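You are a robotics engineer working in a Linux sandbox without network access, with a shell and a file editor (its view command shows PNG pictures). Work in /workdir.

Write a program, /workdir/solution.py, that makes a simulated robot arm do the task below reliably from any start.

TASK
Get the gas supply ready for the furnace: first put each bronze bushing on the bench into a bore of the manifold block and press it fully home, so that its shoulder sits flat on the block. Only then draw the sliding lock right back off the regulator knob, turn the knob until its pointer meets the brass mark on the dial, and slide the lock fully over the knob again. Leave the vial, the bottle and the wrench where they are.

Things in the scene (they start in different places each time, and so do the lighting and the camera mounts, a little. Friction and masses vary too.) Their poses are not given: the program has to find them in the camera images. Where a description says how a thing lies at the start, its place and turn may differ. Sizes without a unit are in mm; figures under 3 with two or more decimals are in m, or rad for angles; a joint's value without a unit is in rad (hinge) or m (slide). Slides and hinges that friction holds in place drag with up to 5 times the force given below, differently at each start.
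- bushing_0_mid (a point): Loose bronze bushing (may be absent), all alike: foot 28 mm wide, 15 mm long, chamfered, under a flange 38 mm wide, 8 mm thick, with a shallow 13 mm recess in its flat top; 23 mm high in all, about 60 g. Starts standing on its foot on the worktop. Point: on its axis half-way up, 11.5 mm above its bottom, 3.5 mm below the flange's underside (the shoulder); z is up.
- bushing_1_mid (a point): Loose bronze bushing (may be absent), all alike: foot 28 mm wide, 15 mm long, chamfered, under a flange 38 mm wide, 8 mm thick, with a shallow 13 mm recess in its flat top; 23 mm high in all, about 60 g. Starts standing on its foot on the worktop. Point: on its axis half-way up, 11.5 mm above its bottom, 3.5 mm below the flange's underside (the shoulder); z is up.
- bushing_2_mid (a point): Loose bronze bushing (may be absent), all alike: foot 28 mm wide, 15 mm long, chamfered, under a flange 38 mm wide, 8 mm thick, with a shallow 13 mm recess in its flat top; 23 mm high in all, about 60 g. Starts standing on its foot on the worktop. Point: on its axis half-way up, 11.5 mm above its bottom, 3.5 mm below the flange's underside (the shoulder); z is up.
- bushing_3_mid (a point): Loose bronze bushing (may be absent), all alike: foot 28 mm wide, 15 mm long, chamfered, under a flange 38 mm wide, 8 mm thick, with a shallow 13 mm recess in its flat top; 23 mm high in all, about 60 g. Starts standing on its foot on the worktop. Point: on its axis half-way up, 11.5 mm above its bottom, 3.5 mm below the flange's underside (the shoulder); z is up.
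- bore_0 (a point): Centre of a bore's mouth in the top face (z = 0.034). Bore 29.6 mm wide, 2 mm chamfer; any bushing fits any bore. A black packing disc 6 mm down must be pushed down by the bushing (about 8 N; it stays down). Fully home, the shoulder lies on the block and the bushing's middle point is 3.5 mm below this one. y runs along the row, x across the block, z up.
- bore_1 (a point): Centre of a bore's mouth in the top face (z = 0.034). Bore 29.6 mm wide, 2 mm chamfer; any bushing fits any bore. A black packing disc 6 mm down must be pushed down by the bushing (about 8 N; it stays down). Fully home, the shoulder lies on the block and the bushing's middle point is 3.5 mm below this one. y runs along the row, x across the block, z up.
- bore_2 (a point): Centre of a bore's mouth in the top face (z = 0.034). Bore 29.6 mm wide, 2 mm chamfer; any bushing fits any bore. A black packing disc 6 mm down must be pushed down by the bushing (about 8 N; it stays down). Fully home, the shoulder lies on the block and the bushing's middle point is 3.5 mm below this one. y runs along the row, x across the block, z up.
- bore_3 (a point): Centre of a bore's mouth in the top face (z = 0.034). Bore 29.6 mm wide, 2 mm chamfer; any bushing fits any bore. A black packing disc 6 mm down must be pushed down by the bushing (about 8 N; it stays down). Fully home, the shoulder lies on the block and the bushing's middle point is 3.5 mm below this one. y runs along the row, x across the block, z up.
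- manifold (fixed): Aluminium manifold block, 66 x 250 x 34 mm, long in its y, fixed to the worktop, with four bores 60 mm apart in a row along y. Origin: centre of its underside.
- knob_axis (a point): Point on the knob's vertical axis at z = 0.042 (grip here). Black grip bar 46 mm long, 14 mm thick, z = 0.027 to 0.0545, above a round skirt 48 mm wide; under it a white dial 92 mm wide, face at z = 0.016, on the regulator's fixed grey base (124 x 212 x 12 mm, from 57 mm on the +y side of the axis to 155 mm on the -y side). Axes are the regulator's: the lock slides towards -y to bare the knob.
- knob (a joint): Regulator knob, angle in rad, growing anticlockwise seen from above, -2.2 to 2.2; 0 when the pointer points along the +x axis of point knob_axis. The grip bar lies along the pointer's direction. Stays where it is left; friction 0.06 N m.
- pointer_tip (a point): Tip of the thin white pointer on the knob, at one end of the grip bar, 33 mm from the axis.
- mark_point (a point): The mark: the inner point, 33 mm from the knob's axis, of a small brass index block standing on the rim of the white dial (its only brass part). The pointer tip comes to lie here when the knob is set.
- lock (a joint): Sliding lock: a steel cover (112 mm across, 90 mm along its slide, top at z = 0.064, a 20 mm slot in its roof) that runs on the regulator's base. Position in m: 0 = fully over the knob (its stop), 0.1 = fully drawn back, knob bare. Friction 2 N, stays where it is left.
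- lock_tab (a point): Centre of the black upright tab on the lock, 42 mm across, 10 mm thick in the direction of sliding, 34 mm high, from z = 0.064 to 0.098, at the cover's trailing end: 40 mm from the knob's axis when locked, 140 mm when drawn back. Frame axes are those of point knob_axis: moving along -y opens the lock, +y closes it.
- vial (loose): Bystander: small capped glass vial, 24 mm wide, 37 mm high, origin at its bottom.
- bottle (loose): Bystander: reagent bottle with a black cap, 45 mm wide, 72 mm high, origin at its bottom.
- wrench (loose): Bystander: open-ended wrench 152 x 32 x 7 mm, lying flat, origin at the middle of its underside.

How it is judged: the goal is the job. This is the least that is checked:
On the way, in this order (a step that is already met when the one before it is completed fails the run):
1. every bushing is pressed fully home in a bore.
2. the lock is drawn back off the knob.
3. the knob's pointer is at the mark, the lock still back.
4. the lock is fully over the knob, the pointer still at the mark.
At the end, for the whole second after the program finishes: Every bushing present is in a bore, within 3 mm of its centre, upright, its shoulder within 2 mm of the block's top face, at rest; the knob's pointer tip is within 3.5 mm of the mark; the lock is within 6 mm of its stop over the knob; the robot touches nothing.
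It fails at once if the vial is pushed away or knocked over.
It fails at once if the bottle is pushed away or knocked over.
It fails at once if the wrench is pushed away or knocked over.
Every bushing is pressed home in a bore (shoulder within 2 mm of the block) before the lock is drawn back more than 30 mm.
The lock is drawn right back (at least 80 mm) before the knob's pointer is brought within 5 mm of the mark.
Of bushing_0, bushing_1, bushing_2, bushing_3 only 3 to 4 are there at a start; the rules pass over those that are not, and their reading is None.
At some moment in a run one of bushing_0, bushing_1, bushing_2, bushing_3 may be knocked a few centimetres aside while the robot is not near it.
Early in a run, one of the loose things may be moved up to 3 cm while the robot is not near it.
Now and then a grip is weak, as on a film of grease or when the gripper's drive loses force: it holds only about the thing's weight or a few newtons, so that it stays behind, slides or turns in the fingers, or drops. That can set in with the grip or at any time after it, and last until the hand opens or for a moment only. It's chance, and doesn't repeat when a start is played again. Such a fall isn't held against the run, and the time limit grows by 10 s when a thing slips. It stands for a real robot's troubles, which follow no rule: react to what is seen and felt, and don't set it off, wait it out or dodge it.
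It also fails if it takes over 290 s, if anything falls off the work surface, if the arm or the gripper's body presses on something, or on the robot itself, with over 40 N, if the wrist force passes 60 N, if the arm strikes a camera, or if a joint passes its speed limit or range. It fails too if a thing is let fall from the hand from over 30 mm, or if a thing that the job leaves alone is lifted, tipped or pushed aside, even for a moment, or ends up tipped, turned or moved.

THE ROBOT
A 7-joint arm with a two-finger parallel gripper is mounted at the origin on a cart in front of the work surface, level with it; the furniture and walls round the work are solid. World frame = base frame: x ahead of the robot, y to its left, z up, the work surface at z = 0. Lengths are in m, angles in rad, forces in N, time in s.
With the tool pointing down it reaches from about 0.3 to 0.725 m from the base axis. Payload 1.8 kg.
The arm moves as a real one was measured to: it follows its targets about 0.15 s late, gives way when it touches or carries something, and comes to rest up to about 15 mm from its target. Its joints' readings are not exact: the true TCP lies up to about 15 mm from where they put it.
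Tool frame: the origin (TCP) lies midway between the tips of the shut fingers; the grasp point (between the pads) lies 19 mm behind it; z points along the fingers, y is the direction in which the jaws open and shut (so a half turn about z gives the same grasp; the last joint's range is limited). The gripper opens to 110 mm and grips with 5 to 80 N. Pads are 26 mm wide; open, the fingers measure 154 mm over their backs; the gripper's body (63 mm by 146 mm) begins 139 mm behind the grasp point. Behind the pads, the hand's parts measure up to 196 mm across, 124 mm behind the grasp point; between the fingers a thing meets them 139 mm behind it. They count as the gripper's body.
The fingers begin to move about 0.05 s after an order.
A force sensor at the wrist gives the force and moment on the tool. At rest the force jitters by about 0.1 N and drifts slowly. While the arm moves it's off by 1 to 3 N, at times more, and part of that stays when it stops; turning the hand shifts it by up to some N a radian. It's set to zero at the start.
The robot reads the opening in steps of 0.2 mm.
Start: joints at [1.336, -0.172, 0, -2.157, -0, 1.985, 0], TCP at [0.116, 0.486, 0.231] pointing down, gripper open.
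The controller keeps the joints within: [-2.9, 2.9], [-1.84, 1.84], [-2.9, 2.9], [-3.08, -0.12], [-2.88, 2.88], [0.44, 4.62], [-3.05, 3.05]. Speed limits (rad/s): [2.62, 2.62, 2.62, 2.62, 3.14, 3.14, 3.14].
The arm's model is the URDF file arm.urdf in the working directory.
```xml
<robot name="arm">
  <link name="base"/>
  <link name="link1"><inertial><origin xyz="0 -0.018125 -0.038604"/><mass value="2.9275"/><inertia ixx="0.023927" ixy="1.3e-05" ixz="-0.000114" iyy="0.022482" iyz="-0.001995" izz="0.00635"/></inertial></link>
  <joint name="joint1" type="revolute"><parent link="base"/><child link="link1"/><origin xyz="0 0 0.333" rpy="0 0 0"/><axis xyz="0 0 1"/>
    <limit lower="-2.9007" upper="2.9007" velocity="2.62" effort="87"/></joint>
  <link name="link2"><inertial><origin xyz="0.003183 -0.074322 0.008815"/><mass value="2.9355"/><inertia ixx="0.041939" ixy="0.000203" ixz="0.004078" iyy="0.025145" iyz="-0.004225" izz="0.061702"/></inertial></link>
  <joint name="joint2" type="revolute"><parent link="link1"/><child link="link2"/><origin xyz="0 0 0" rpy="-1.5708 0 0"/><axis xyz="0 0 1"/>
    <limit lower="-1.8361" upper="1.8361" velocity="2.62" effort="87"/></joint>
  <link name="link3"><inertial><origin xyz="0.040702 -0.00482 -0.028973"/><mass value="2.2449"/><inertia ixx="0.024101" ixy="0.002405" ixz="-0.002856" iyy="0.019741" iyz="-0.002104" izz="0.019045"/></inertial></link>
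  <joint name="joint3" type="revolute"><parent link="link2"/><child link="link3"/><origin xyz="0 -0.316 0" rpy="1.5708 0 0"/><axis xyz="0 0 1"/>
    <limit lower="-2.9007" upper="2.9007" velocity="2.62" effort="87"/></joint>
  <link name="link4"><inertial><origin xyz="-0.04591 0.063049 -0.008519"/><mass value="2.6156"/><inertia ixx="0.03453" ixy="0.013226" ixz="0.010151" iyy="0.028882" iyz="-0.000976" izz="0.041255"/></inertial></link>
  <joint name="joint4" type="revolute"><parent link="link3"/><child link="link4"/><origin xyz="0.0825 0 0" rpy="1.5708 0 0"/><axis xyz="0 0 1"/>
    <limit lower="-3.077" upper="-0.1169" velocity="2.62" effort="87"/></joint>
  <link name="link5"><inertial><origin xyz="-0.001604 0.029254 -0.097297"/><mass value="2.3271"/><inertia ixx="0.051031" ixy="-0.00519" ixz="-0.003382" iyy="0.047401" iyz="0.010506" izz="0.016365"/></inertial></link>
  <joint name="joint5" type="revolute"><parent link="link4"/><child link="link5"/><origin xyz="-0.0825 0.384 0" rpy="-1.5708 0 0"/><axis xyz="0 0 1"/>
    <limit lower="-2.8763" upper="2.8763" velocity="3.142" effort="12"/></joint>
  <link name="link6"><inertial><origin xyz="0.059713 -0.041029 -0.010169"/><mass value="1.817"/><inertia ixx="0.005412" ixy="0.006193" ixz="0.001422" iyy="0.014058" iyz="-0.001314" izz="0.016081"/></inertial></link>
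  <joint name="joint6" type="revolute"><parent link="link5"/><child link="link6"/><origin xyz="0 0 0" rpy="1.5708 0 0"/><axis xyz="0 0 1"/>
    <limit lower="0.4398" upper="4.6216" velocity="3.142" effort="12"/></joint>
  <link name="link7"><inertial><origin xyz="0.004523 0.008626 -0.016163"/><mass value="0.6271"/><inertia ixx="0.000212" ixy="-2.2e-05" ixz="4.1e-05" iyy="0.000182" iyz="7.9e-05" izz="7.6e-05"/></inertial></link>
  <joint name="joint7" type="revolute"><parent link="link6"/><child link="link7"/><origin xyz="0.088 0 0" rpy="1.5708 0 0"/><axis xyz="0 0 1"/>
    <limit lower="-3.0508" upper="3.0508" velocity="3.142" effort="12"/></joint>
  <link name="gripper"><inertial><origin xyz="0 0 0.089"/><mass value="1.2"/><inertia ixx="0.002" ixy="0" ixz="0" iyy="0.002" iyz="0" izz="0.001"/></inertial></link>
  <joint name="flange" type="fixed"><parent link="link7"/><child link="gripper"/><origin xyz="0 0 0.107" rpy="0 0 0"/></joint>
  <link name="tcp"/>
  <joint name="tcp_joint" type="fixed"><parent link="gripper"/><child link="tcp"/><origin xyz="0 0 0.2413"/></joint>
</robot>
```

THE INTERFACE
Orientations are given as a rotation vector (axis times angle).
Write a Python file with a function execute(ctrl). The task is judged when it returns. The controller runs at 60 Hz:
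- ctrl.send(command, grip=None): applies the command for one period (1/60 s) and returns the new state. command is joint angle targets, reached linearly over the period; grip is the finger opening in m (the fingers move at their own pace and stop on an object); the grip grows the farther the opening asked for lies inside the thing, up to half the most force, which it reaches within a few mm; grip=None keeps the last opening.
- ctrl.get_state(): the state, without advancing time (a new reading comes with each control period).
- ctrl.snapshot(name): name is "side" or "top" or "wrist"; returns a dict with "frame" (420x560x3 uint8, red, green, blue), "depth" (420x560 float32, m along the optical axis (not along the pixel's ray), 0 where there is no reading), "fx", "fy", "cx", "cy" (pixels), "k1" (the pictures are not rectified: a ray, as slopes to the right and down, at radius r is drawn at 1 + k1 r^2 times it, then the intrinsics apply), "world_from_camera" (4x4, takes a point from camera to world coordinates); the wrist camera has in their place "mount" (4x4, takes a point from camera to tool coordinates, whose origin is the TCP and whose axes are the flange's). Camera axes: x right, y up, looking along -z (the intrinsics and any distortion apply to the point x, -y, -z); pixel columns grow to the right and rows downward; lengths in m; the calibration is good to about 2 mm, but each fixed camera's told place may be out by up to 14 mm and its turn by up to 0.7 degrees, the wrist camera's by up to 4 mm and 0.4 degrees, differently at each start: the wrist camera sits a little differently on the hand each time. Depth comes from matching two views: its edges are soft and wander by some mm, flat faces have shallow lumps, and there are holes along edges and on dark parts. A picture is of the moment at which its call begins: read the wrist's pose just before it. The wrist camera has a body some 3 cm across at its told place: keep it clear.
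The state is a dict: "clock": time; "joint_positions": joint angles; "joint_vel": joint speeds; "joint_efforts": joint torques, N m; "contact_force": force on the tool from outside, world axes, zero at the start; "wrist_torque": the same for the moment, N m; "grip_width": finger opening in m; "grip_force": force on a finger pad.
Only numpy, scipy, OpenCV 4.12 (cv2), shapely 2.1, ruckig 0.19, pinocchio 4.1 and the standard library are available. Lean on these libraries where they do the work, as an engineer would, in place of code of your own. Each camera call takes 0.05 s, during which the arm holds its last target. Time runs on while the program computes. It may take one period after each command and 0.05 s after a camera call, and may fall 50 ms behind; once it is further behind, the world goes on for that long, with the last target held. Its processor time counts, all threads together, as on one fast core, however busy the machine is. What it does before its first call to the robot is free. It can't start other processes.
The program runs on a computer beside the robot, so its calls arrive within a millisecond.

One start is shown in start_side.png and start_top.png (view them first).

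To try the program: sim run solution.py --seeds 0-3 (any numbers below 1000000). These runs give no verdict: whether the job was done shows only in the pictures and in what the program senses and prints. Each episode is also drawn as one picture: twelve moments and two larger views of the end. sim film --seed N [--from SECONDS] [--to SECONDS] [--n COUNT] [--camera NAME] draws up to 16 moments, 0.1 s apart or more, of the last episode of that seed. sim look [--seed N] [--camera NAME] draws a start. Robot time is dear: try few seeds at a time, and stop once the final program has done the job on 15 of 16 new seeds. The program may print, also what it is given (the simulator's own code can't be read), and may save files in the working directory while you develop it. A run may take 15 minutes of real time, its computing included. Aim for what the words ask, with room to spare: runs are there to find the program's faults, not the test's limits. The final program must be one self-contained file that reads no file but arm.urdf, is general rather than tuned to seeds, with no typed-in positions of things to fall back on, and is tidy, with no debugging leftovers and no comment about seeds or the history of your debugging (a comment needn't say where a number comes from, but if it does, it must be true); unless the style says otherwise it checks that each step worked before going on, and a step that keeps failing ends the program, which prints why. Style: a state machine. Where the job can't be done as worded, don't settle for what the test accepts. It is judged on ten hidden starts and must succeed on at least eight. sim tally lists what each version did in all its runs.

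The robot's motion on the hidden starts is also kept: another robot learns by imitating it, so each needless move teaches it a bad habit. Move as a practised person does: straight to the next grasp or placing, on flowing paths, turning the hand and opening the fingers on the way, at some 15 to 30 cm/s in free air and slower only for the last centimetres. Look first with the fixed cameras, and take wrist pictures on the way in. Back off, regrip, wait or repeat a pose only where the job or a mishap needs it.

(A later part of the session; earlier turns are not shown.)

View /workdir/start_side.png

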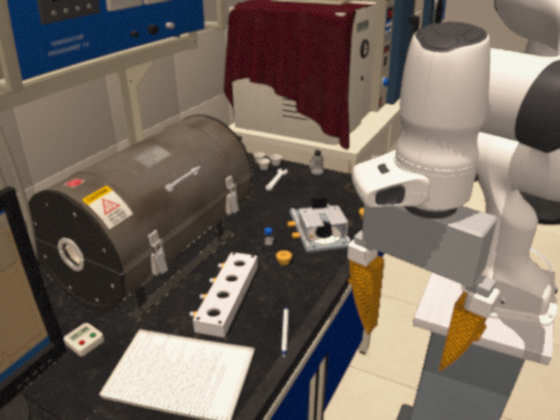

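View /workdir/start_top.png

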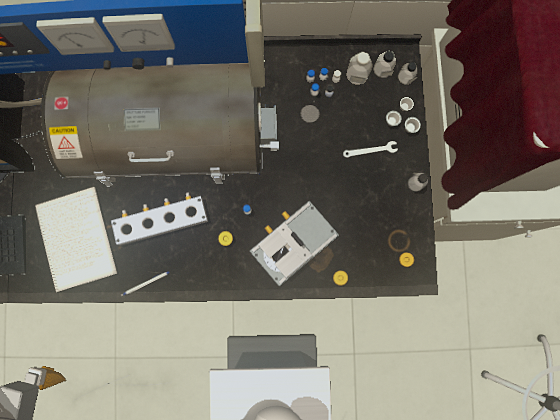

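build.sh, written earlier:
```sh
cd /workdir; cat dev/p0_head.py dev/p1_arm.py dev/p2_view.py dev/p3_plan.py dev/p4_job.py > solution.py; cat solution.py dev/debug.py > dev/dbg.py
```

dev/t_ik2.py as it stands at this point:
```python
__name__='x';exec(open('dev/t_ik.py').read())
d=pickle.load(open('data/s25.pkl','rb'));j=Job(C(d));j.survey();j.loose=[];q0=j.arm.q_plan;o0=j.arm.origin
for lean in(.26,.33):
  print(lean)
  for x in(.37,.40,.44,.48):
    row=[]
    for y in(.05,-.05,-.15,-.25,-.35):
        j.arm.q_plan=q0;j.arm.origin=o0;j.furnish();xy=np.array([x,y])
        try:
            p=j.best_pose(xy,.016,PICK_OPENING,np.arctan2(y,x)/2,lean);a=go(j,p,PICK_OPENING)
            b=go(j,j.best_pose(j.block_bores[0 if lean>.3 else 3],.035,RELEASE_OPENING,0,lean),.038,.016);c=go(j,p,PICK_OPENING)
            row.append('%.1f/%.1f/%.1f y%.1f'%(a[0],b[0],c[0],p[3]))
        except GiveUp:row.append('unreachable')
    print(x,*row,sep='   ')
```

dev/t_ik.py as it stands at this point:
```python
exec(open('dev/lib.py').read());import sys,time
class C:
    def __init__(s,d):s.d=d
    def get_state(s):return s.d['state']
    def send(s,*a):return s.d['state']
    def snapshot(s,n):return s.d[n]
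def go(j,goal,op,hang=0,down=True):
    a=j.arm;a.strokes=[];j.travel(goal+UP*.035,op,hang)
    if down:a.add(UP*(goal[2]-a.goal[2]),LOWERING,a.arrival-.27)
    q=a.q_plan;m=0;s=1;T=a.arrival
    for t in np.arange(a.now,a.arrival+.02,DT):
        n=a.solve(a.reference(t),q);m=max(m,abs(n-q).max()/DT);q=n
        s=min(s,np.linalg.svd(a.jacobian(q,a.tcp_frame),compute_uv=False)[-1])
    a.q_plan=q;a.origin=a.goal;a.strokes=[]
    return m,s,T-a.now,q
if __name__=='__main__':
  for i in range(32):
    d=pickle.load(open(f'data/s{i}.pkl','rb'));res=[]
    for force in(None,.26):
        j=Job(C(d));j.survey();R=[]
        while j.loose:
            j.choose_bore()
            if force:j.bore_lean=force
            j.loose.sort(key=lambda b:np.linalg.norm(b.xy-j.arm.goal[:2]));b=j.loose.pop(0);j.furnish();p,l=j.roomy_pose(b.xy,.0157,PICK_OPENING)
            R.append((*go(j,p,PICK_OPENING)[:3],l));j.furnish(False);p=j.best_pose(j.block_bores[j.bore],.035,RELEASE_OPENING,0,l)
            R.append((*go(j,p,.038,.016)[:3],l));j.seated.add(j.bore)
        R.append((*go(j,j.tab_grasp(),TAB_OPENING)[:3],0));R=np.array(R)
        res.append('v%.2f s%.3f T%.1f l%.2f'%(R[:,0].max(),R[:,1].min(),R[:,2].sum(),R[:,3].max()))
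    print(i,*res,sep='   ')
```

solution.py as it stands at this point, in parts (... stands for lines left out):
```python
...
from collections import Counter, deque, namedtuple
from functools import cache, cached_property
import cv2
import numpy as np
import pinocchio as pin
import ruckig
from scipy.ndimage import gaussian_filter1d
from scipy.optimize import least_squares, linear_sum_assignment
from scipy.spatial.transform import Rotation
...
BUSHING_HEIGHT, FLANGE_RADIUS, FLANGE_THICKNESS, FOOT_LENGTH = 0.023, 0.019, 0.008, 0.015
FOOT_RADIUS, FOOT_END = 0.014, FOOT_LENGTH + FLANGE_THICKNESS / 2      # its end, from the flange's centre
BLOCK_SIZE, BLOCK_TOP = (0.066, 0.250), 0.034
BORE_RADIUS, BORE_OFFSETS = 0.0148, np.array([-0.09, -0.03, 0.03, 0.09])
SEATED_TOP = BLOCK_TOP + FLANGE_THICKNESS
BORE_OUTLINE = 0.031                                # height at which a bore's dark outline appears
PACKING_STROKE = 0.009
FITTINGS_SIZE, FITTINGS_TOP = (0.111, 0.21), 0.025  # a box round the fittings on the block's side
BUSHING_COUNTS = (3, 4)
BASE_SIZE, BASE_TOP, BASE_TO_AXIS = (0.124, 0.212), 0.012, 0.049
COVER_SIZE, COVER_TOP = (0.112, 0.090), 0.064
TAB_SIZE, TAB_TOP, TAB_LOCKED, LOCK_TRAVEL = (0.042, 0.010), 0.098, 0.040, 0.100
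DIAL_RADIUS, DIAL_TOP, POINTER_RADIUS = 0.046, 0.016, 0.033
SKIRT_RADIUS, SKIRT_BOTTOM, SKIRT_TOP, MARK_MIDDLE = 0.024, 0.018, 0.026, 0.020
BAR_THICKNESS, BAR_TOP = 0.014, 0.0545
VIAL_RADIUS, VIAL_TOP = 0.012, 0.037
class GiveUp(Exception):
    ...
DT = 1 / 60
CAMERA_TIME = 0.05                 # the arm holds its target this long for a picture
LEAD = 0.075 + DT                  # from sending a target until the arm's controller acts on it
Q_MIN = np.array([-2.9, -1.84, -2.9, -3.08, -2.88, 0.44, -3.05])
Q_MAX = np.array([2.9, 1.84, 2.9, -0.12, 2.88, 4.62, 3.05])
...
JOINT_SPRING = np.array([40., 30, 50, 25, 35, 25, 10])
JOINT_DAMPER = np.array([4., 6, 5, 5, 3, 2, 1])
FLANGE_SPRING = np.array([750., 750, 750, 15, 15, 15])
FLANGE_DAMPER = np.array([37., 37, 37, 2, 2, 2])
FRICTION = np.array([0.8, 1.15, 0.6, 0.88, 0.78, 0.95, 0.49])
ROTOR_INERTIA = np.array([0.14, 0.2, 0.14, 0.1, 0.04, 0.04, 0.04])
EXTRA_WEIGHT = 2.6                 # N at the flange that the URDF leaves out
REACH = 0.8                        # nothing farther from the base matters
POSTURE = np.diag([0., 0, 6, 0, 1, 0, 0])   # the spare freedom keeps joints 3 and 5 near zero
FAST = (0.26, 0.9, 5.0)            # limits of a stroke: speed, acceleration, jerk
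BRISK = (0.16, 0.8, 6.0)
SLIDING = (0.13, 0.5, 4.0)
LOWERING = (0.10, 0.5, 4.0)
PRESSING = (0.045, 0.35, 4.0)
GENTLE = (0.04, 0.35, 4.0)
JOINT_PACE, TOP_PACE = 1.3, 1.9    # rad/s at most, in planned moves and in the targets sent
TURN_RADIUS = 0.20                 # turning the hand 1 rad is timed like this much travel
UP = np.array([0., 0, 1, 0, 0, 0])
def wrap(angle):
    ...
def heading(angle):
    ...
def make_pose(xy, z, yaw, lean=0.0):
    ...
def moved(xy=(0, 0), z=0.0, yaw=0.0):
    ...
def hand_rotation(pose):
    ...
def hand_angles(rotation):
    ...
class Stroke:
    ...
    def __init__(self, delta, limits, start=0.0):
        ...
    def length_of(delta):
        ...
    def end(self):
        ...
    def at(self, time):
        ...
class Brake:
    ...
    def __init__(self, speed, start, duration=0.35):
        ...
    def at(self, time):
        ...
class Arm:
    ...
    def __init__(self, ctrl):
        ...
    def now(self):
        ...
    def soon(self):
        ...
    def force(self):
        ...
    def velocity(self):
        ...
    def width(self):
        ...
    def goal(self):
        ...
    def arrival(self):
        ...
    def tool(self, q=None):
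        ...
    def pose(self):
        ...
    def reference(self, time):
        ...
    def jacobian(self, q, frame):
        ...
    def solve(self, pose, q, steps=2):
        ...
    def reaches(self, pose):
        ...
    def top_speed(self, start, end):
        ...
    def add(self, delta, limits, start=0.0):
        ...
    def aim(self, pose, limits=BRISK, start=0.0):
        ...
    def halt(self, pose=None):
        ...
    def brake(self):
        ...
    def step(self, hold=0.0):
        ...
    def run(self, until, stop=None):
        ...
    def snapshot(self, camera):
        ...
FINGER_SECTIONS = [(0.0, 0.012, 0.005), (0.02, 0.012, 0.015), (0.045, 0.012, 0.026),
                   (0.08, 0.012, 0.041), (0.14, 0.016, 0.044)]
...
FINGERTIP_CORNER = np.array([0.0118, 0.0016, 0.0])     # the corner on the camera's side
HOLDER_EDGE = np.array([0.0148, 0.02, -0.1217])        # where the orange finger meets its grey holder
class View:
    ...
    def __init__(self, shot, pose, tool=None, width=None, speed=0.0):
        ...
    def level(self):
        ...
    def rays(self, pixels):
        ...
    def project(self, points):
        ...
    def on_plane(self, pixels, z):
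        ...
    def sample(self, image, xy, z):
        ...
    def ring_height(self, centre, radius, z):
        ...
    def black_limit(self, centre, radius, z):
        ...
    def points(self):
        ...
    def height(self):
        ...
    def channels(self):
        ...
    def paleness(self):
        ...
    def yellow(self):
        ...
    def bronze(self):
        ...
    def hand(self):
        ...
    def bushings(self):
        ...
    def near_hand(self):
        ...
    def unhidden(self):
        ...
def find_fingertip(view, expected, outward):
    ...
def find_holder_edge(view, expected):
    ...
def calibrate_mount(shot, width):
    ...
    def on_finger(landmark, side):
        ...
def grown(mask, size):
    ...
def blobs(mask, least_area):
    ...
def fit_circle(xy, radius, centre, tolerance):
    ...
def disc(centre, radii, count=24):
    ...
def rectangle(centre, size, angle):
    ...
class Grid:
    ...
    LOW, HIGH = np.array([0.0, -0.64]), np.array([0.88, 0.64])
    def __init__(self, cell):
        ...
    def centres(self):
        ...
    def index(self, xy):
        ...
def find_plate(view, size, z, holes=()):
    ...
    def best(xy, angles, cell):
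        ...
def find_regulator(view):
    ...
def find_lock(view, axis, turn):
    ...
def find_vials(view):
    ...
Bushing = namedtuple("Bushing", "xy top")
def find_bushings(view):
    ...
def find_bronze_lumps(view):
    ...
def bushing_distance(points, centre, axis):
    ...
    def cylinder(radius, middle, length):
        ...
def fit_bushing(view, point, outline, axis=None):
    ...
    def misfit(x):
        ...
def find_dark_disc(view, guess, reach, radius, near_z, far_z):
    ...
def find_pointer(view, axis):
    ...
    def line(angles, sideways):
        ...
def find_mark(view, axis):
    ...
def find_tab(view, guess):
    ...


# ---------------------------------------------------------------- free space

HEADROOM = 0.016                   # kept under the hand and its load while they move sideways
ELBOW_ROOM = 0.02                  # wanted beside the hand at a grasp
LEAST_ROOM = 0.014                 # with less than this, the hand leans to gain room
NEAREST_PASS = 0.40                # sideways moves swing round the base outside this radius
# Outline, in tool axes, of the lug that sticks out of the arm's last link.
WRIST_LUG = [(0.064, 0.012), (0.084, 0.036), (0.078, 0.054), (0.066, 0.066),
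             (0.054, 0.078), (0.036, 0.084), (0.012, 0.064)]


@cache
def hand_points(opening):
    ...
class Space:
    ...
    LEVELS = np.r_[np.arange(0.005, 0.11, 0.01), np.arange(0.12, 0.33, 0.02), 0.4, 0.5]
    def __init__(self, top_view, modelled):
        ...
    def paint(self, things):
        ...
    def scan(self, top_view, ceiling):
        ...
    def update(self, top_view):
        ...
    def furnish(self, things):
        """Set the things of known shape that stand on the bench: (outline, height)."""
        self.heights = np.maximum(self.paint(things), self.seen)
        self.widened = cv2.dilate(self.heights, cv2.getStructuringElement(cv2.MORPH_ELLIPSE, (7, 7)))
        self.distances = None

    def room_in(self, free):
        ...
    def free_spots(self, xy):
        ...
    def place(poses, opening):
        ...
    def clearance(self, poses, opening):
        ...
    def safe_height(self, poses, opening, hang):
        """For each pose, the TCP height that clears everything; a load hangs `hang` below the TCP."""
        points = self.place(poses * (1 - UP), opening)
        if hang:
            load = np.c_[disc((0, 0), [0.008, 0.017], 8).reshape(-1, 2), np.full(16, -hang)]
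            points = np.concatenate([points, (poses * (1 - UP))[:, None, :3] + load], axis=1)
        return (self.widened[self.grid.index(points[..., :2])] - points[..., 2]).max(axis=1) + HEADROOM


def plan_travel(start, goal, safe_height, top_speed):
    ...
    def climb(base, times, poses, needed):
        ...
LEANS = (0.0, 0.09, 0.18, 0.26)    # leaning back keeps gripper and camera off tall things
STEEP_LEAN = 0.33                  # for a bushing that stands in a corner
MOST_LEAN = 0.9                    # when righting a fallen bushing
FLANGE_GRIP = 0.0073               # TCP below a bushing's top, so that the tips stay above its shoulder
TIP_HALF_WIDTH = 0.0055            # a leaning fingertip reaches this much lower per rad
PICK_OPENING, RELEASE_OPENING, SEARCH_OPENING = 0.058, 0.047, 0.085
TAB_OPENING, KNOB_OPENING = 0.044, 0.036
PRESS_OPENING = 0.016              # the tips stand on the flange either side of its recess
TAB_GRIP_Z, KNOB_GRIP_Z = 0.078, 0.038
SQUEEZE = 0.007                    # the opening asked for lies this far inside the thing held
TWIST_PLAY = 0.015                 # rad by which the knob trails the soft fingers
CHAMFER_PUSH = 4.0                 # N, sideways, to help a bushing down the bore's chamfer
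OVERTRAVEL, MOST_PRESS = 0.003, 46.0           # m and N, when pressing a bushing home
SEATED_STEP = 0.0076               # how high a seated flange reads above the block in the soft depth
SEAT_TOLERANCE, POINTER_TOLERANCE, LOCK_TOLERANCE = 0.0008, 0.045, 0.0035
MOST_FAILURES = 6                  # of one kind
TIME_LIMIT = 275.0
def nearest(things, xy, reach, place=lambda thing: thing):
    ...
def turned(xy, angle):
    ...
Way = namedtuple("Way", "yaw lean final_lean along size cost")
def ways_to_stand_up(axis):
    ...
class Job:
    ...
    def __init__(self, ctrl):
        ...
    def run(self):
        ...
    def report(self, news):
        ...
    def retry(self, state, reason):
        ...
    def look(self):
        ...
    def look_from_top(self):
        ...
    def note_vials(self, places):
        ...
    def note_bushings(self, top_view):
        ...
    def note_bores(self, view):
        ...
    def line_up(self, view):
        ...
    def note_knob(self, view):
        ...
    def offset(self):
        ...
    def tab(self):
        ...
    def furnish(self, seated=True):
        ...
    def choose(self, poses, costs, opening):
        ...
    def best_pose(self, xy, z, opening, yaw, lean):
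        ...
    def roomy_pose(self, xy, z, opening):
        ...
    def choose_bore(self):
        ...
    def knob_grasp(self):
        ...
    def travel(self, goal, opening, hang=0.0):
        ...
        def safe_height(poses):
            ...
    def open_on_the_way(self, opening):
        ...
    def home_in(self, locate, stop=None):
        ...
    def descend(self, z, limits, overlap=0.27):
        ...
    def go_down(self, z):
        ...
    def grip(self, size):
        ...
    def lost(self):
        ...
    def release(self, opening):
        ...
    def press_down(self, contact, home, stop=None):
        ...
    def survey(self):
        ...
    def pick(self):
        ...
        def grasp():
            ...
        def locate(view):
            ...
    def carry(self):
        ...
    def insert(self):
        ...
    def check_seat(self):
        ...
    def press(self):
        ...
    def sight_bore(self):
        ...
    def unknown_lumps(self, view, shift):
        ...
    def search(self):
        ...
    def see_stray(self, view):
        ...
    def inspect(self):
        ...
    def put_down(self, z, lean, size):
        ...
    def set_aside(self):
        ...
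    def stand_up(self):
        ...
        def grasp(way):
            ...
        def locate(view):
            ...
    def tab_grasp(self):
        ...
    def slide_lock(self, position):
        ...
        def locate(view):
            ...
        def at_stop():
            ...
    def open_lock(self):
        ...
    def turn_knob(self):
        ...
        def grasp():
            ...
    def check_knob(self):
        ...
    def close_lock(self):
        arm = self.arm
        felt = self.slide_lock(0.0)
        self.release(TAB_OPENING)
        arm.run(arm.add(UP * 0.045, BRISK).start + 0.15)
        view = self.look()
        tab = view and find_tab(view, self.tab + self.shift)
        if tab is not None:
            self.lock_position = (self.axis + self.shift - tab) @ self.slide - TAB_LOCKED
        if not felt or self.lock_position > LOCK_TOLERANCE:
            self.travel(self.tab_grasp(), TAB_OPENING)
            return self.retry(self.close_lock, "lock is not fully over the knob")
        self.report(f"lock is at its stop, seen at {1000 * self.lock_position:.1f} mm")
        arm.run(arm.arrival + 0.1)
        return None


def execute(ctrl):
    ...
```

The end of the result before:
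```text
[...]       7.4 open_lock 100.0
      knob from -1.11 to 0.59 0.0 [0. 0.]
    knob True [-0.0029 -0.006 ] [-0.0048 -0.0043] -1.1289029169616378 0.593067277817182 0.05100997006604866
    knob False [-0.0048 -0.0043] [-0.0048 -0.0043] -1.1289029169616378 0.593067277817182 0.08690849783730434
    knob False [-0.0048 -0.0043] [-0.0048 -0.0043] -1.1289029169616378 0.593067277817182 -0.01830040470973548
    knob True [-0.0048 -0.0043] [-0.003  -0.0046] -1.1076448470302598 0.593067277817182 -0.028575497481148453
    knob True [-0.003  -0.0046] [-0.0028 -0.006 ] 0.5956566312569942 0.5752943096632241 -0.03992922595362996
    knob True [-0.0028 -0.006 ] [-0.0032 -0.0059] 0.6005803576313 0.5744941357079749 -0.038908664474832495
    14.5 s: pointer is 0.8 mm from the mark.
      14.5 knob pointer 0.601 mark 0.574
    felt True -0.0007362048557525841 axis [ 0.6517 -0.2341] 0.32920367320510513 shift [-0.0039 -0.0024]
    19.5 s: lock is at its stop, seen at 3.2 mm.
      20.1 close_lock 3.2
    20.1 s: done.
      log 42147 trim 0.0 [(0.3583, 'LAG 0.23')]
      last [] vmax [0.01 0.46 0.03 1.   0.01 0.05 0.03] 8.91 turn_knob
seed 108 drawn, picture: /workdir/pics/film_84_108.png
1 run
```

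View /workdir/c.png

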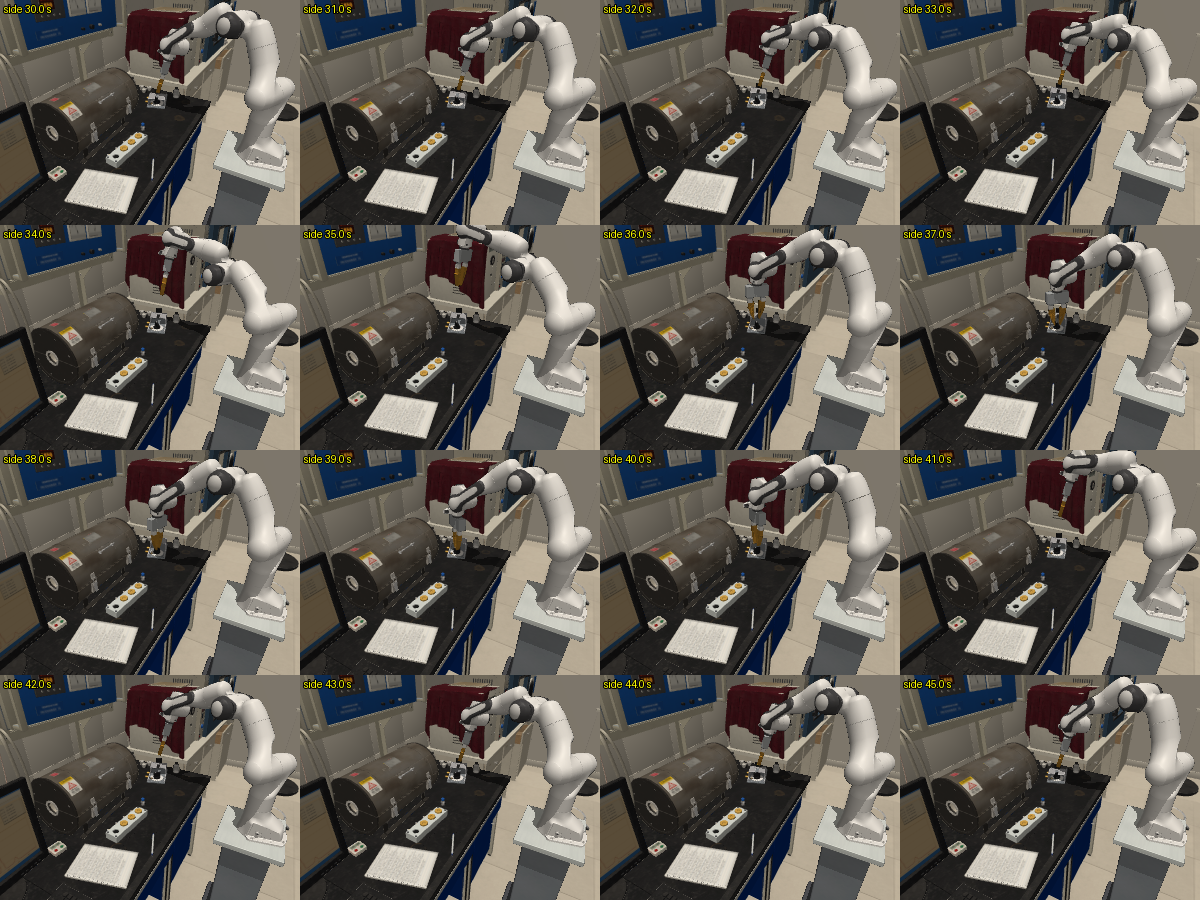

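```bash
cd /workdir && python3 - <<'E'
exec(open('dev/ed.py').read())
edit('p3_plan','''        self.widened = cv2.dilate(self.heights, cv2''','''        walls = grown(self.heights > WALL_HEIGHT, 25) & (self.heights > TAB_TOP)
        self.widened = cv2.dilate(self.heights * ~walls, cv2''',
'''NEAREST_PASS = 0.40 ''','''WALL_HEIGHT = 0.38                 # the hand stays beside things this tall and never climbs over them
NEAREST_PASS = 0.40 ''','''the TCP height that clears everything; a load hangs `hang` below the TCP."""''','''the TCP height that clears all but walls; a load hangs `hang` below the TCP."""''')
edit('p4_job','''        if tab is not None:
            self.lock_position = (self.axis + self.shift - tab) @ self.slide - TAB_LOCKED
''','''        if tab is not None:                                # half from the hand's travel, half from the picture
            self.lock_position = (self.lock_position + (self.axis + self.shift - tab) @ self.slide - TAB_LOCKED) / 2
''','''f"lock is at its stop, seen at {1000 * self.lock_position:.1f} mm"''','''f"lock is at its stop, measured at {1000 * self.lock_position:.1f} mm"''')
E
sh dev/build.sh
cat > dev/t_mc.py <<'E'
__name__='x';exec(open('dev/t_ik.py').read())
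J=[]
for i in range(32):
    j=Job(C(pickle.load(open(f'data/s{i}.pkl','rb'))));j.survey();J.append(j)
A=np.array([(*j.axis,j.turn,*j.block[0],j.block[1]) for j in J]);B=np.array([b.xy for j in J for b in j.loose])
print(A.min(0),A.max(0),B.min(0),B.max(0),np.linalg.norm(B,axis=1).max(),'furnace',J[0].space.seen[150:200,150:250].max())
rng=np.random.default_rng(int(sys.argv[1]));q0=J[0].arm.q_plan;o0=J[0].arm.origin
def go2(j,goal,op,hang=0,up=.035,travel=True):
    a=j.arm;a.strokes=[]
    if travel:j.travel(goal+UP*up,op,hang);a.add(UP*(goal[2]-a.goal[2]),LOWERING,a.arrival-.27)
    else:a.aim(goal,FAST)
    q=a.q_plan;m=0;P=[]
    for t in np.arange(a.now,a.arrival+.02,2*DT):
        P.append(a.reference(t));n=a.solve(P[-1],q,3);m=max(m,abs(n-q).max()/DT/2);q=n
    P=np.array(P);j.space.furnish([]);c=j.space.clearance(P,op)
    a.q_plan=q;a.origin=a.goal;a.strokes=[]
    return m,P[:,2].max(),c.min(),min(c[0],c[-1])
bad=0;N=int(sys.argv[2]);allr=[]
for n in range(N):
    j=J[n%32];a=j.arm;a.q_plan=q0;a.origin=o0;a.strokes=[];j.seated=set();j.lock_position=0;j.vials=[];j.count=3
    x=rng.uniform(A.min(0)-[.005,.01,.02,.005,.005,.02],A.max(0)+[.005,.005,.02,.005,.005,.02])
    if np.linalg.norm(x[:2])>np.linalg.norm(A[:,:2],axis=1).max()+.005:continue
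    j.axis,j.turn=x[:2],x[2];j.slide=heading(j.turn+np.pi/2);j.loose=[]
    j.furnish()
    room=j.space.room_in(j.space.heights==0)
    while len(j.loose)<3:
        xy=rng.uniform(B.min(0)-[0,.03],B.max(0)) if len(j.loose) else rng.uniform([.5,-.44],[.61,-.34])
        if room[j.space.grid.index(xy)]>.04 and np.linalg.norm(xy)<.725 and nearest([b.xy for b in j.loose],xy,.06) is None:j.loose.append(Bushing(xy,.023))
    R=[]
    try:
        while j.loose:
            j.choose_bore();j.loose.sort(key=lambda b:np.linalg.norm(b.xy-j.arm.goal[:2]));b=j.loose.pop(0);j.furnish();p,l=j.roomy_pose(b.xy,.0157,PICK_OPENING)
            R.append(('pick %s y%.1f l%.2f'%(b.xy.round(2),p[3],l),*go2(j,p,PICK_OPENING)));j.furnish(False);p=j.best_pose(j.block_bores[j.bore],.035,RELEASE_OPENING,0,l)
            R.append(('carry',*go2(j,p,.038,.016,.015)));j.seated.add(j.bore)
        R.append(('tab',*go2(j,j.tab_grasp(),TAB_OPENING,up=0)));j.lock_position=.1;R.append(('slide',*go2(j,j.tab_grasp(),.01,travel=False)))
        j.pointer,j.mark=rng.uniform(-2.0,-.7),rng.uniform(-.3,1.3);yaw,tilt=j.knob_grasp()
        R.append(('knob %.1f %s'%(yaw-j.turn,tilt.round(2)),*go2(j,np.r_[j.axis,KNOB_GRIP_Z,yaw+j.pointer,tilt],KNOB_OPENING,up=0)));R.append(('turn',*go2(j,np.r_[j.axis,KNOB_GRIP_Z,yaw+j.mark,tilt],.014,travel=False)))
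        R.append(('tab2',*go2(j,j.tab_grasp(),TAB_OPENING,up=0)))
    except GiveUp as e:print(n,'GIVEUP',e,len(R),x[:3]);continue
    for r in R:
        if r[1]>1.7 or r[2]>.17 and r is not R[0] or r[3]<.006:print(n,'reg',x[:3].round(2),'%s v%.1f z%.2f c%.0f ends%.0f'%(r[0],r[1],r[2],r[3]*1e3,r[4]*1e3))
E
time python3 dev/t_mc.py 0 130
```

```text
[ 0.5089 -0.2188 -0.6608  0.4525  0.1255 -0.3108] [ 0.6802 -0.0009  0.4492  0.5995  0.305   0.2592] [ 0.3651 -0.4126] [0.6011 0.164 ] 0.713141936817113 furnace 0.5717876
1 reg [ 0.62 -0.14  0.47] carry v0.8 z0.16 c-14 ends-14
1 reg [ 0.62 -0.14  0.47] tab v0.8 z0.18 c-14 ends-14
4 reg [ 0.51 -0.03  0.45] carry v0.7 z0.10 c4 ends4
4 reg [ 0.51 -0.03  0.45] pick [ 0.48 -0.3 ] y-0.3 l0.18 v0.5 z0.17 c4 ends4
4 reg [ 0.51 -0.03  0.45] pick [ 0.6  -0.36] y-0.9 l0.09 v0.9 z0.16 c6 ends6
5 reg [ 0.51 -0.06  0.03] carry v0.5 z0.18 c-16 ends-16
5 reg [ 0.51 -0.06  0.03] tab v1.2 z0.18 c-16 ends-16
8 reg [ 0.57  0.   -0.32] carry v1.3 z0.11 c4 ends4
8 reg [ 0.57  0.   -0.32] pick [ 0.57 -0.34] y-0.3 l0.26 v1.2 z0.17 c4 ends4
8 reg [ 0.57  0.   -0.32] carry v0.6 z0.18 c-16 ends-16
8 reg [ 0.57  0.   -0.32] tab v1.2 z0.19 c-16 ends-16
9 reg [ 0.54 -0.11 -0.08] carry v1.2 z0.10 c-4 ends-4
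9 reg [ 0.54 -0.11 -0.08] pick [ 0.5  -0.36] y-0.3 l0.26 v1.2 z0.16 c-4 ends-4
9 reg [ 0.54 -0.11 -0.08] carry v1.2 z0.15 c-8 ends-8
9 reg [ 0.54 -0.11 -0.08] pick [ 0.59 -0.4 ] y-0.6 l0.26 v0.9 z0.20 c-8 ends-8
9 reg [ 0.54 -0.11 -0.08] carry v0.6 z0.18 c-16 ends-16
9 reg [ 0.54 -0.11 -0.08] tab v0.9 z0.20 c-16 ends-16
14 reg [ 0.58 -0.09 -0.54] carry v1.2 z0.12 c-8 ends-8
14 reg [ 0.58 -0.09 -0.54] pick [ 0.6  -0.38] y-0.5 l0.26 v0.9 z0.18 c-8 ends-8
14 reg [ 0.58 -0.09 -0.54] carry v0.6 z0.19 c-20 ends-20
14 reg [ 0.58 -0.09 -0.54] tab v1.2 z0.19 c-20 ends-20
19 reg [ 0.62 -0.06 -0.59] carry v1.1 z0.09 c4 ends4
19 reg [ 0.62 -0.06 -0.59] pick [ 0.59 -0.34] y-0.3 l0.09 v0.4 z0.17 c4 ends4
20 reg [ 0.65 -0.07  0.28] carry v0.5 z0.08 c4 ends4
20 reg [ 0.65 -0.07  0.28] tab v0.7 z0.26 c4 ends4
21 reg [ 0.55 -0.04 -0.48] carry v0.5 z0.13 c4 ends4
21 reg [ 0.55 -0.04 -0.48] pick [ 0.55 -0.34] y-0.3 l0.18 v0.5 z0.18 c-4 ends-4
21 reg [ 0.55 -0.04 -0.48] carry v0.5 z0.13 c-4 ends-4
21 reg [ 0.55 -0.04 -0.48] pick [ 0.61 -0.36] y-0.6 l0.09 v0.7 z0.15 c-4 ends-4
22 reg [ 0.63 -0.05 -0.55] carry v1.0 z0.17 c-6 ends-6
22 reg [ 0.63 -0.05 -0.55] pick [ 0.43 -0.35] y-0.3 l0.26 v1.2 z0.20 c-6 ends-6
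22 reg [ 0.63 -0.05 -0.55] carry v1.2 z0.16 c-8 ends-8
22 reg [ 0.63 -0.05 -0.55] pick [ 0.53 -0.37] y-0.3 l0.26 v1.2 z0.19 c-8 ends-8
22 reg [ 0.63 -0.05 -0.55] carry v0.6 z0.20 c-22 ends-22
22 reg [ 0.63 -0.05 -0.55] tab v1.3 z0.22 c-22 ends-22
23 reg [ 0.63 -0.14 -0.02] carry v0.7 z0.11 c4 ends4
23 reg [ 0.63 -0.14 -0.02] pick [ 0.52 -0.35] y-0.3 l0.18 v0.5 z0.16 c4 ends4
26 reg [ 0.65 -0.08 -0.39] tab v1.3 z0.17 c12 ends16
28 reg [ 0.6  -0.09  0.15] carry v0.6 z0.14 c-4 ends-4
28 reg [ 0.6  -0.09  0.15] pick [ 0.44 -0.3 ] y-0.3 l0.18 v0.5 z0.17 c-4 ends-4
29 reg [ 0.66 -0.17  0.09] carry v0.5 z0.19 c-12 ends-12
29 reg [ 0.66 -0.17  0.09] pick [ 0.39 -0.4 ] y-0.4 l0.26 v0.5 z0.22 c-12 ends-12
29 reg [ 0.66 -0.17  0.09] carry v0.5 z0.13 c-4 ends-4
29 reg [ 0.66 -0.17  0.09] pick [ 0.52 -0.43] y-0.3 l0.18 v0.4 z0.17 c-4 ends-4
29 reg [ 0.66 -0.17  0.09] tab v0.5 z0.17 c8 ends8
30 reg [ 0.57 -0.12 -0.43] carry v1.2 z0.15 c-12 ends-12
30 reg [ 0.57 -0.12 -0.43] pick [ 0.46 -0.07] y-0.1 l0.26 v1.2 z0.20 c-12 ends-12
30 reg [ 0.57 -0.12 -0.43] carry v1.2 z0.20 c-11 ends-11
30 reg [ 0.57 -0.12 -0.43] pick [ 0.6 -0.4] y-0.7 l0.26 v0.9 z0.23 c-11 ends-11
30 reg [ 0.57 -0.12 -0.43] carry v0.9 z0.18 c-16 ends-16
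30 reg [ 0.57 -0.12 -0.43] tab v1.2 z0.19 c-16 ends-16
33 reg [ 0.53 -0.07  0.18] carry v0.9 z0.15 c-14 ends-14
33 reg [ 0.53 -0.07  0.18] tab v1.1 z0.16 c-14 ends-14
37 reg [ 0.61 -0.04 -0.3 ] carry v0.5 z0.18 c-16 ends-16
37 reg [ 0.61 -0.04 -0.3 ] tab v1.2 z0.18 c-16 ends-16
38 reg [ 0.64 -0.13  0.45] tab v0.5 z0.23 c16 ends17
40 reg [ 0.66 -0.2  -0.09] carry v1.2 z0.11 c4 ends4
40 reg [ 0.66 -0.2  -0.09] pick [ 0.52 -0.36] y-0.3 l0.26 v1.2 z0.16 c4 ends4
40 reg [ 0.66 -0.2  -0.09] carry v0.5 z0.18 c-16 ends-16
40 reg [ 0.66 -0.2  -0.09] tab v0.6 z0.24 c-16 ends-16
41 reg [ 0.66 -0.17 -0.4 ] carry v1.2 z0.10 c-4 ends-4
41 reg [ 0.66 -0.17 -0.4 ] pick [ 0.48 -0.24] y-0.2 l0.26 v1.3 z0.15 c-4 ends-4
41 reg [ 0.66 -0.17 -0.4 ] carry v1.3 z0.15 c-8 ends-8
41 reg [ 0.66 -0.17 -0.4 ] pick [ 0.52 -0.37] y-0.3 l0.26 v1.2 z0.19 c-8 ends-8
41 reg [ 0.66 -0.17 -0.4 ] carry v0.5 z0.18 c-16 ends-16
41 reg [ 0.66 -0.17 -0.4 ] tab v1.0 z0.23 c-16 ends-16
42 reg [ 0.68 -0.01 -0.35] tab v1.1 z0.27 c-20 ends-20
42 reg [ 0.68 -0.01 -0.35] slide v0.5 z0.08 c-20 ends-20
42 reg [ 0.68 -0.01 -0.35] knob 0.0 [0.   0.25] v1.4 z0.26 c-9 ends-9
42 reg [ 0.68 -0.01 -0.35] turn v1.3 z0.04 c-20 ends-20
42 reg [ 0.68 -0.01 -0.35] tab2 v1.4 z0.26 c-24 ends-24
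46 reg [ 0.65 -0.02 -0.42] carry v1.2 z0.12 c-8 ends-8
46 reg [ 0.65 -0.02 -0.42] pick [ 0.5  -0.38] y-0.3 l0.26 v1.2 z0.17 c-8 ends-8
46 reg [ 0.65 -0.02 -0.42] carry v0.5 z0.18 c-20 ends-20
46 reg [ 0.65 -0.02 -0.42] tab v1.2 z0.24 c-20 ends-20
46 reg [ 0.65 -0.02 -0.42] turn v1.3 z0.04 c-4 ends4
46 reg [ 0.65 -0.02 -0.42] tab2 v0.9 z0.22 c-8 ends-8
51 reg [ 0.52 -0.17  0.24] carry v0.8 z0.08 c4 ends4
51 reg [ 0.52 -0.17  0.24] pick [ 0.4  -0.26] y-0.3 l0.09 v0.6 z0.15 c4 ends4
52 reg [ 0.52 -0.2   0.3 ] carry v0.7 z0.14 c-8 ends-8
52 reg [ 0.52 -0.2   0.3 ] tab v0.5 z0.13 c-8 ends-8
53 reg [ 0.64 -0.11  0.26] carry v1.1 z0.10 c4 ends4
53 reg [ 0.64 -0.11  0.26] pick [ 0.53 -0.23] y-0.2 l0.18 v0.5 z0.17 c-4 ends-4
53 reg [ 0.64 -0.11  0.26] carry v0.7 z0.10 c-4 ends-4
53 reg [ 0.64 -0.11  0.26] pick [ 0.52 -0.36] y-0.3 l0.09 v0.5 z0.15 c-4 ends-4
54 reg [ 0.63 -0.04  0.06] carry v1.2 z0.17 c-6 ends-6
54 reg [ 0.63 -0.04  0.06] pick [ 0.38 -0.21] y-0.3 l0.26 v1.3 z0.20 c-6 ends-6
54 reg [ 0.63 -0.04  0.06] carry v1.3 z0.16 c-8 ends-8
54 reg [ 0.63 -0.04  0.06] pick [ 0.56 -0.35] y-0.3 l0.26 v1.2 z0.20 c-8 ends-8
54 reg [ 0.63 -0.04  0.06] carry v0.6 z0.20 c-22 ends-22
54 reg [ 0.63 -0.04  0.06] tab v1.2 z0.25 c-22 ends-22
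54 reg [ 0.63 -0.04  0.06] turn v1.3 z0.04 c4 ends14
55 reg [ 0.61 -0.03 -0.35] carry v1.2 z0.11 c4 ends4
55 reg [ 0.61 -0.03 -0.35] pick [ 0.5  -0.33] y-0.3 l0.18 v0.5 z0.16 c4 ends4
55 reg [ 0.61 -0.03 -0.35] turn v1.3 z0.04 c6 ends8
55 reg [ 0.61 -0.03 -0.35] tab2 v0.9 z0.20 c-4 ends-4
60 reg [ 0.51 -0.2  -0.38] carry v0.8 z0.14 c-4 ends-4
60 reg [ 0.51 -0.2  -0.38] pick [ 0.51 -0.43] y-0.3 l0.18 v0.5 z0.17 c-4 ends-4
61 reg [ 0.66 -0.06 -0.45] carry v1.0 z0.18 c-12 ends-12
61 reg [ 0.66 -0.06 -0.45] pick [ 0.48 -0.11] y-0.1 l0.26 v0.7 z0.22 c-12 ends-12
61 reg [ 0.66 -0.06 -0.45] carry v0.8 z0.13 c-4 ends-4
61 reg [ 0.66 -0.06 -0.45] pick [ 0.54 -0.36] y-0.3 l0.18 v0.4 z0.17 c-4 ends-4
62 reg [ 0.64 -0.14 -0.54] carry v1.2 z0.15 c-12 ends-12
62 reg [ 0.64 -0.14 -0.54] pick [ 0.61 -0.37] y-0.3 l0.26 v1.1 z0.22 c-12 ends-12
62 reg [ 0.64 -0.14 -0.54] carry v1.2 z0.21 c-11 ends-11
62 reg [ 0.64 -0.14 -0.54] pick [ 0.51 -0.38] y-0.3 l0.26 v1.2 z0.23 c-11 ends-11
62 reg [ 0.64 -0.14 -0.54] carry v0.6 z0.18 c-16 ends-16
62 reg [ 0.64 -0.14 -0.54] tab v1.3 z0.20 c-16 ends-16
68 reg [ 0.62 -0.09 -0.64] carry v1.1 z0.13 c4 ends4
68 reg [ 0.62 -0.09 -0.64] pick [ 0.52 -0.28] y-0.2 l0.18 v0.4 z0.17 c4 ends4
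68 reg [ 0.62 -0.09 -0.64] pick [ 0.51 -0.41] y-0.5 l0.09 v0.6 z0.15 c6 ends6
69 reg [ 0.56 -0.08 -0.06] pick [ 0.61 -0.36] y-0.4 l0.26 v0.5 z0.19 c9 ends9
69 reg [ 0.56 -0.08 -0.06] carry v0.5 z0.18 c-16 ends-16
69 reg [ 0.56 -0.08 -0.06] tab v1.2 z0.18 c-16 ends-16
71 reg [ 0.67 -0.15  0.29] tab v0.5 z0.19 c11 ends28
72 reg [ 0.63 -0.23  0.22] carry v1.2 z0.12 c4 ends4
72 reg [ 0.63 -0.23  0.22] pick [ 0.51 -0.38] y-0.3 l0.26 v1.2 z0.16 c4 ends4
72 reg [ 0.63 -0.23  0.22] carry v0.5 z0.18 c-16 ends-16
72 reg [ 0.63 -0.23  0.22] tab v0.4 z0.23 c-16 ends-16
72 reg [ 0.63 -0.23  0.22] slide v0.7 z0.08 c6 ends6
72 reg [ 0.63 -0.23  0.22] knob 0.0 [0. 0.] v1.3 z0.12 c6 ends6
72 reg [ 0.63 -0.23  0.22] tab2 v0.9 z0.12 c6 ends6
73 reg [ 0.56 -0.09 -0.56] carry v1.2 z0.10 c-4 ends-4
73 reg [ 0.56 -0.09 -0.56] pick [ 0.53 -0.34] y-0.3 l0.26 v1.2 z0.16 c-4 ends-4
73 reg [ 0.56 -0.09 -0.56] carry v1.2 z0.15 c-8 ends-8
73 reg [ 0.56 -0.09 -0.56] pick [ 0.38 -0.36] y-0.4 l0.26 v1.2 z0.19 c-8 ends-8
73 reg [ 0.56 -0.09 -0.56] carry v0.5 z0.18 c-16 ends-16
73 reg [ 0.56 -0.09 -0.56] tab v1.2 z0.20 c-16 ends-16
78 reg [ 0.66 -0.12 -0.64] carry v1.2 z0.12 c-8 ends-8
78 reg [ 0.66 -0.12 -0.64] pick [ 0.5  -0.36] y-0.3 l0.26 v1.2 z0.17 c-8 ends-8
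78 reg [ 0.66 -0.12 -0.64] carry v0.5 z0.18 c-20 ends-20
78 reg [ 0.66 -0.12 -0.64] tab v1.3 z0.22 c-20 ends-20
79 reg [ 0.66 -0.   -0.17] tab v1.0 z0.21 c-4 ends-4
79 reg [ 0.66 -0.   -0.17] slide v0.6 z0.08 c4 ends6
79 reg [ 0.66 -0.   -0.17] knob 0.0 [0.18 0.18] v1.4 z0.27 c-23 ends-23
79 reg [ 0.66 -0.   -0.17] turn v1.3 z0.04 c-23 ends-23
79 reg [ 0.66 -0.   -0.17] tab2 v0.8 z0.27 c-17 ends-17
83 reg [ 0.62 -0.02  0.25] carry v1.2 z0.08 c4 ends4
83 reg [ 0.62 -0.02  0.25] pick [ 0.55 -0.38] y-0.7 l0.09 v0.5 z0.16 c4 ends4
84 reg [ 0.6  -0.08  0.25] carry v0.5 z0.13 c4 ends4
84 reg [ 0.6  -0.08  0.25] tab v0.7 z0.17 c4 ends4
85 reg [ 0.51 -0.1   0.22] carry v0.5 z0.10 c4 ends4
85 reg [ 0.51 -0.1   0.22] pick [ 0.54 -0.35] y-0.3 l0.18 v0.5 z0.17 c-4 ends-4
85 reg [ 0.51 -0.1   0.22] carry v0.6 z0.13 c-4 ends-4
85 reg [ 0.51 -0.1   0.22] pick [ 0.37 -0.4 ] y-0.4 l0.09 v0.5 z0.15 c-4 ends-4
86 reg [ 0.62 -0.18 -0.22] carry v1.2 z0.17 c-6 ends-6
86 reg [ 0.62 -0.18 -0.22] pick [ 0.39 -0.21] y-0.2 l0.26 v1.3 z0.20 c-6 ends-6
86 reg [ 0.62 -0.18 -0.22] carry v1.3 z0.16 c-8 ends-8
86 reg [ 0.62 -0.18 -0.22] pick [ 0.52 -0.41] y-0.3 l0.26 v1.2 z0.19 c-8 ends-8
86 reg [ 0.62 -0.18 -0.22] carry v0.5 z0.20 c-22 ends-22
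86 reg [ 0.62 -0.18 -0.22] tab v1.0 z0.23 c-22 ends-22
92 reg [ 0.54 -0.13 -0.4 ] carry v1.0 z0.14 c-4 ends-4
92 reg [ 0.54 -0.13 -0.4 ] pick [ 0.39 -0.31] y-0.3 l0.18 v0.5 z0.17 c-4 ends-4
93 reg [ 0.56 -0.09 -0.45] carry v1.3 z0.18 c-12 ends-12
93 reg [ 0.56 -0.09 -0.45] pick [0.58 0.02] y0.7 l0.26 v0.7 z0.23 c-12 ends-12
93 reg [ 0.56 -0.09 -0.45] carry v0.6 z0.14 c-4 ends-4
93 reg [ 0.56 -0.09 -0.45] pick [ 0.52 -0.35] y-0.3 l0.18 v0.4 z0.17 c-4 ends-4
94 reg [ 0.64 -0.15  0.41] carry v1.3 z0.15 c-12 ends-12
94 reg [ 0.64 -0.15  0.41] pick [ 0.48 -0.22] y-0.2 l0.26 v1.3 z0.20 c-12 ends-12
94 reg [ 0.64 -0.15  0.41] carry v1.3 z0.20 c-11 ends-11
94 reg [ 0.64 -0.15  0.41] pick [ 0.54 -0.41] y-0.3 l0.26 v1.2 z0.23 c-11 ends-11
94 reg [ 0.64 -0.15  0.41] carry v0.5 z0.18 c-16 ends-16
94 reg [ 0.64 -0.15  0.41] tab v0.6 z0.25 c-16 ends-16
97 reg [ 0.64 -0.12  0.34] carry v0.8 z0.16 c-14 ends-14
97 reg [ 0.64 -0.12  0.34] tab v0.9 z0.21 c-14 ends-14
100 reg [ 0.67 -0.02 -0.02] carry v1.4 z0.09 c4 ends4
100 reg [ 0.67 -0.02 -0.02] pick [ 0.52 -0.27] y-0.2 l0.18 v0.4 z0.17 c4 ends4
100 reg [ 0.67 -0.02 -0.02] pick [ 0.54 -0.35] y-0.3 l0.09 v0.5 z0.15 c6 ends6
100 reg [ 0.67 -0.02 -0.02] tab v1.1 z0.25 c-8 ends-8
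100 reg [ 0.67 -0.02 -0.02] slide v0.5 z0.08 c-8 ends-8
100 reg [ 0.67 -0.02 -0.02] knob 0.0 [0.   0.25] v1.3 z0.12 c-9 ends-9
100 reg [ 0.67 -0.02 -0.02] turn v1.3 z0.04 c-18 ends-14
100 reg [ 0.67 -0.02 -0.02] tab2 v1.1 z0.25 c-14 ends-14
101 reg [ 0.55 -0.16 -0.2 ] carry v0.6 z0.18 c-16 ends-16
101 reg [ 0.55 -0.16 -0.2 ] tab v1.1 z0.18 c-16 ends-16
104 reg [ 0.58 -0.21 -0.59] carry v1.2 z0.14 c4 ends4
104 reg [ 0.58 -0.21 -0.59] pick [ 0.54 -0.41] y-1.0 l0.26 v0.6 z0.17 c4 ends4
104 reg [ 0.58 -0.21 -0.59] carry v0.9 z0.18 c-16 ends-16
104 reg [ 0.58 -0.21 -0.59] tab v1.0 z0.19 c-16 ends-16
105 reg [ 0.58 -0.11  0.3 ] carry v1.2 z0.10 c-4 ends-4
105 reg [ 0.58 -0.11  0.3 ] pick [ 0.52 -0.32] y-0.3 l0.26 v1.3 z0.16 c-4 ends-4
105 reg [ 0.58 -0.11  0.3 ] carry v1.2 z0.15 c-8 ends-8
105 reg [ 0.58 -0.11  0.3 ] pick [ 0.5  -0.41] y-0.3 l0.26 v1.1 z0.19 c-8 ends-8
105 reg [ 0.58 -0.11  0.3 ] carry v0.5 z0.18 c-16 ends-16
105 reg [ 0.58 -0.11  0.3 ] tab v0.5 z0.20 c-16 ends-16
106 reg [ 0.67 -0.03 -0.57] tab v1.2 z0.22 c-6 ends-6
106 reg [ 0.67 -0.03 -0.57] slide v0.4 z0.08 c4 ends4
106 reg [ 0.67 -0.03 -0.57] knob 0.0 [0.   0.25] v1.3 z0.20 c12 ends12
106 reg [ 0.67 -0.03 -0.57] turn v1.3 z0.04 c-4 ends-4
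106 reg [ 0.67 -0.03 -0.57] tab2 v1.4 z0.26 c-8 ends-8
108 reg [ 0.61 -0.03 -0.57] turn v1.3 z0.04 c4 ends22
110 reg [ 0.55 -0.21 -0.47] carry v1.3 z0.12 c-8 ends-8
110 reg [ 0.55 -0.21 -0.47] pick [ 0.59 -0.37] y-0.3 l0.26 v1.1 z0.18 c-8 ends-8
110 reg [ 0.55 -0.21 -0.47] carry v0.6 z0.19 c-20 ends-20
110 reg [ 0.55 -0.21 -0.47] tab v1.0 z0.19 c-20 ends-20
112 reg [ 0.63 -0.    0.08] tab v1.0 z0.20 c6 ends6
112 reg [ 0.63 -0.    0.08] knob 0.0 [0.18 0.18] v1.5 z0.25 c-16 ends-16
112 reg [ 0.63 -0.    0.08] turn v1.3 z0.04 c-17 ends-12
112 reg [ 0.63 -0.    0.08] tab2 v0.9 z0.22 c-4 ends-4
115 reg [ 0.68 -0.1  -0.59] carry v0.6 z0.08 c4 ends4
115 reg [ 0.68 -0.1  -0.59] pick [ 0.51 -0.38] y-0.3 l0.09 v0.5 z0.15 c4 ends4
116 reg [ 0.53 -0.06  0.35] carry v0.5 z0.14 c4 ends4
116 reg [ 0.53 -0.06  0.35] tab v0.6 z0.14 c4 ends4
117 reg [ 0.55 -0.05 -0.09] carry v0.9 z0.10 c4 ends4
117 reg [ 0.55 -0.05 -0.09] pick [ 0.44 -0.26] y-0.3 l0.18 v0.5 z0.17 c-4 ends-4
117 reg [ 0.55 -0.05 -0.09] carry v0.6 z0.11 c-4 ends-4
117 reg [ 0.55 -0.05 -0.09] pick [ 0.53 -0.39] y-0.3 l0.09 v0.5 z0.15 c-4 ends-4
118 reg [ 0.54 -0.12 -0.36] carry v1.1 z0.17 c-6 ends-6
118 reg [ 0.54 -0.12 -0.36] pick [ 0.4  -0.16] y-0.2 l0.26 v1.3 z0.20 c-6 ends-6
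118 reg [ 0.54 -0.12 -0.36] carry v1.2 z0.16 c-8 ends-8
118 reg [ 0.54 -0.12 -0.36] pick [ 0.5  -0.39] y-0.3 l0.26 v1.2 z0.19 c-8 ends-8
118 reg [ 0.54 -0.12 -0.36] carry v0.5 z0.20 c-22 ends-22
118 reg [ 0.54 -0.12 -0.36] tab v1.2 z0.21 c-22 ends-22
119 reg [ 0.54 -0.13  0.18] carry v1.3 z0.11 c4 ends4
119 reg [ 0.54 -0.13  0.18] pick [0.41 0.01] y0.0 l0.18 v0.8 z0.16 c4 ends4
124 reg [ 0.63 -0.12  0.06] carry v1.3 z0.14 c-4 ends-4
124 reg [ 0.63 -0.12  0.06] pick [ 0.41 -0.18] y-0.2 l0.18 v0.7 z0.17 c-4 ends-4
125 reg [ 0.67 -0.1  -0.58] carry v0.8 z0.20 c-12 ends-12
125 reg [ 0.67 -0.1  -0.58] pick [ 0.43 -0.15] y-0.2 l0.26 v0.7 z0.22 c-12 ends-12
125 reg [ 0.67 -0.1  -0.58] carry v0.8 z0.13 c-4 ends-4
125 reg [ 0.67 -0.1  -0.58] pick [ 0.57 -0.36] y-0.3 l0.18 v0.4 z0.17 c-4 ends-4
126 reg [ 0.59 -0.06  0.01] carry v1.2 z0.15 c-12 ends-12
126 reg [ 0.59 -0.06  0.01] pick [ 0.41 -0.39] y-0.4 l0.26 v1.2 z0.20 c-12 ends-12
126 reg [ 0.59 -0.06  0.01] carry v1.2 z0.20 c-11 ends-11
126 reg [ 0.59 -0.06  0.01] pick [ 0.57 -0.41] y-0.5 l0.26 v1.1 z0.23 c-11 ends-11
126 reg [ 0.59 -0.06  0.01] carry v0.7 z0.18 c-16 ends-16
126 reg [ 0.59 -0.06  0.01] tab v1.1 z0.19 c-16 ends-16
129 reg [ 0.68 -0.09 -0.43] carry v1.0 z0.16 c-12 ends-12
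129 reg [ 0.68 -0.09 -0.43] tab v1.3 z0.22 c-12 ends-12

real	0m56.752s
user	0m56.820s
sys	0m0.318s
```

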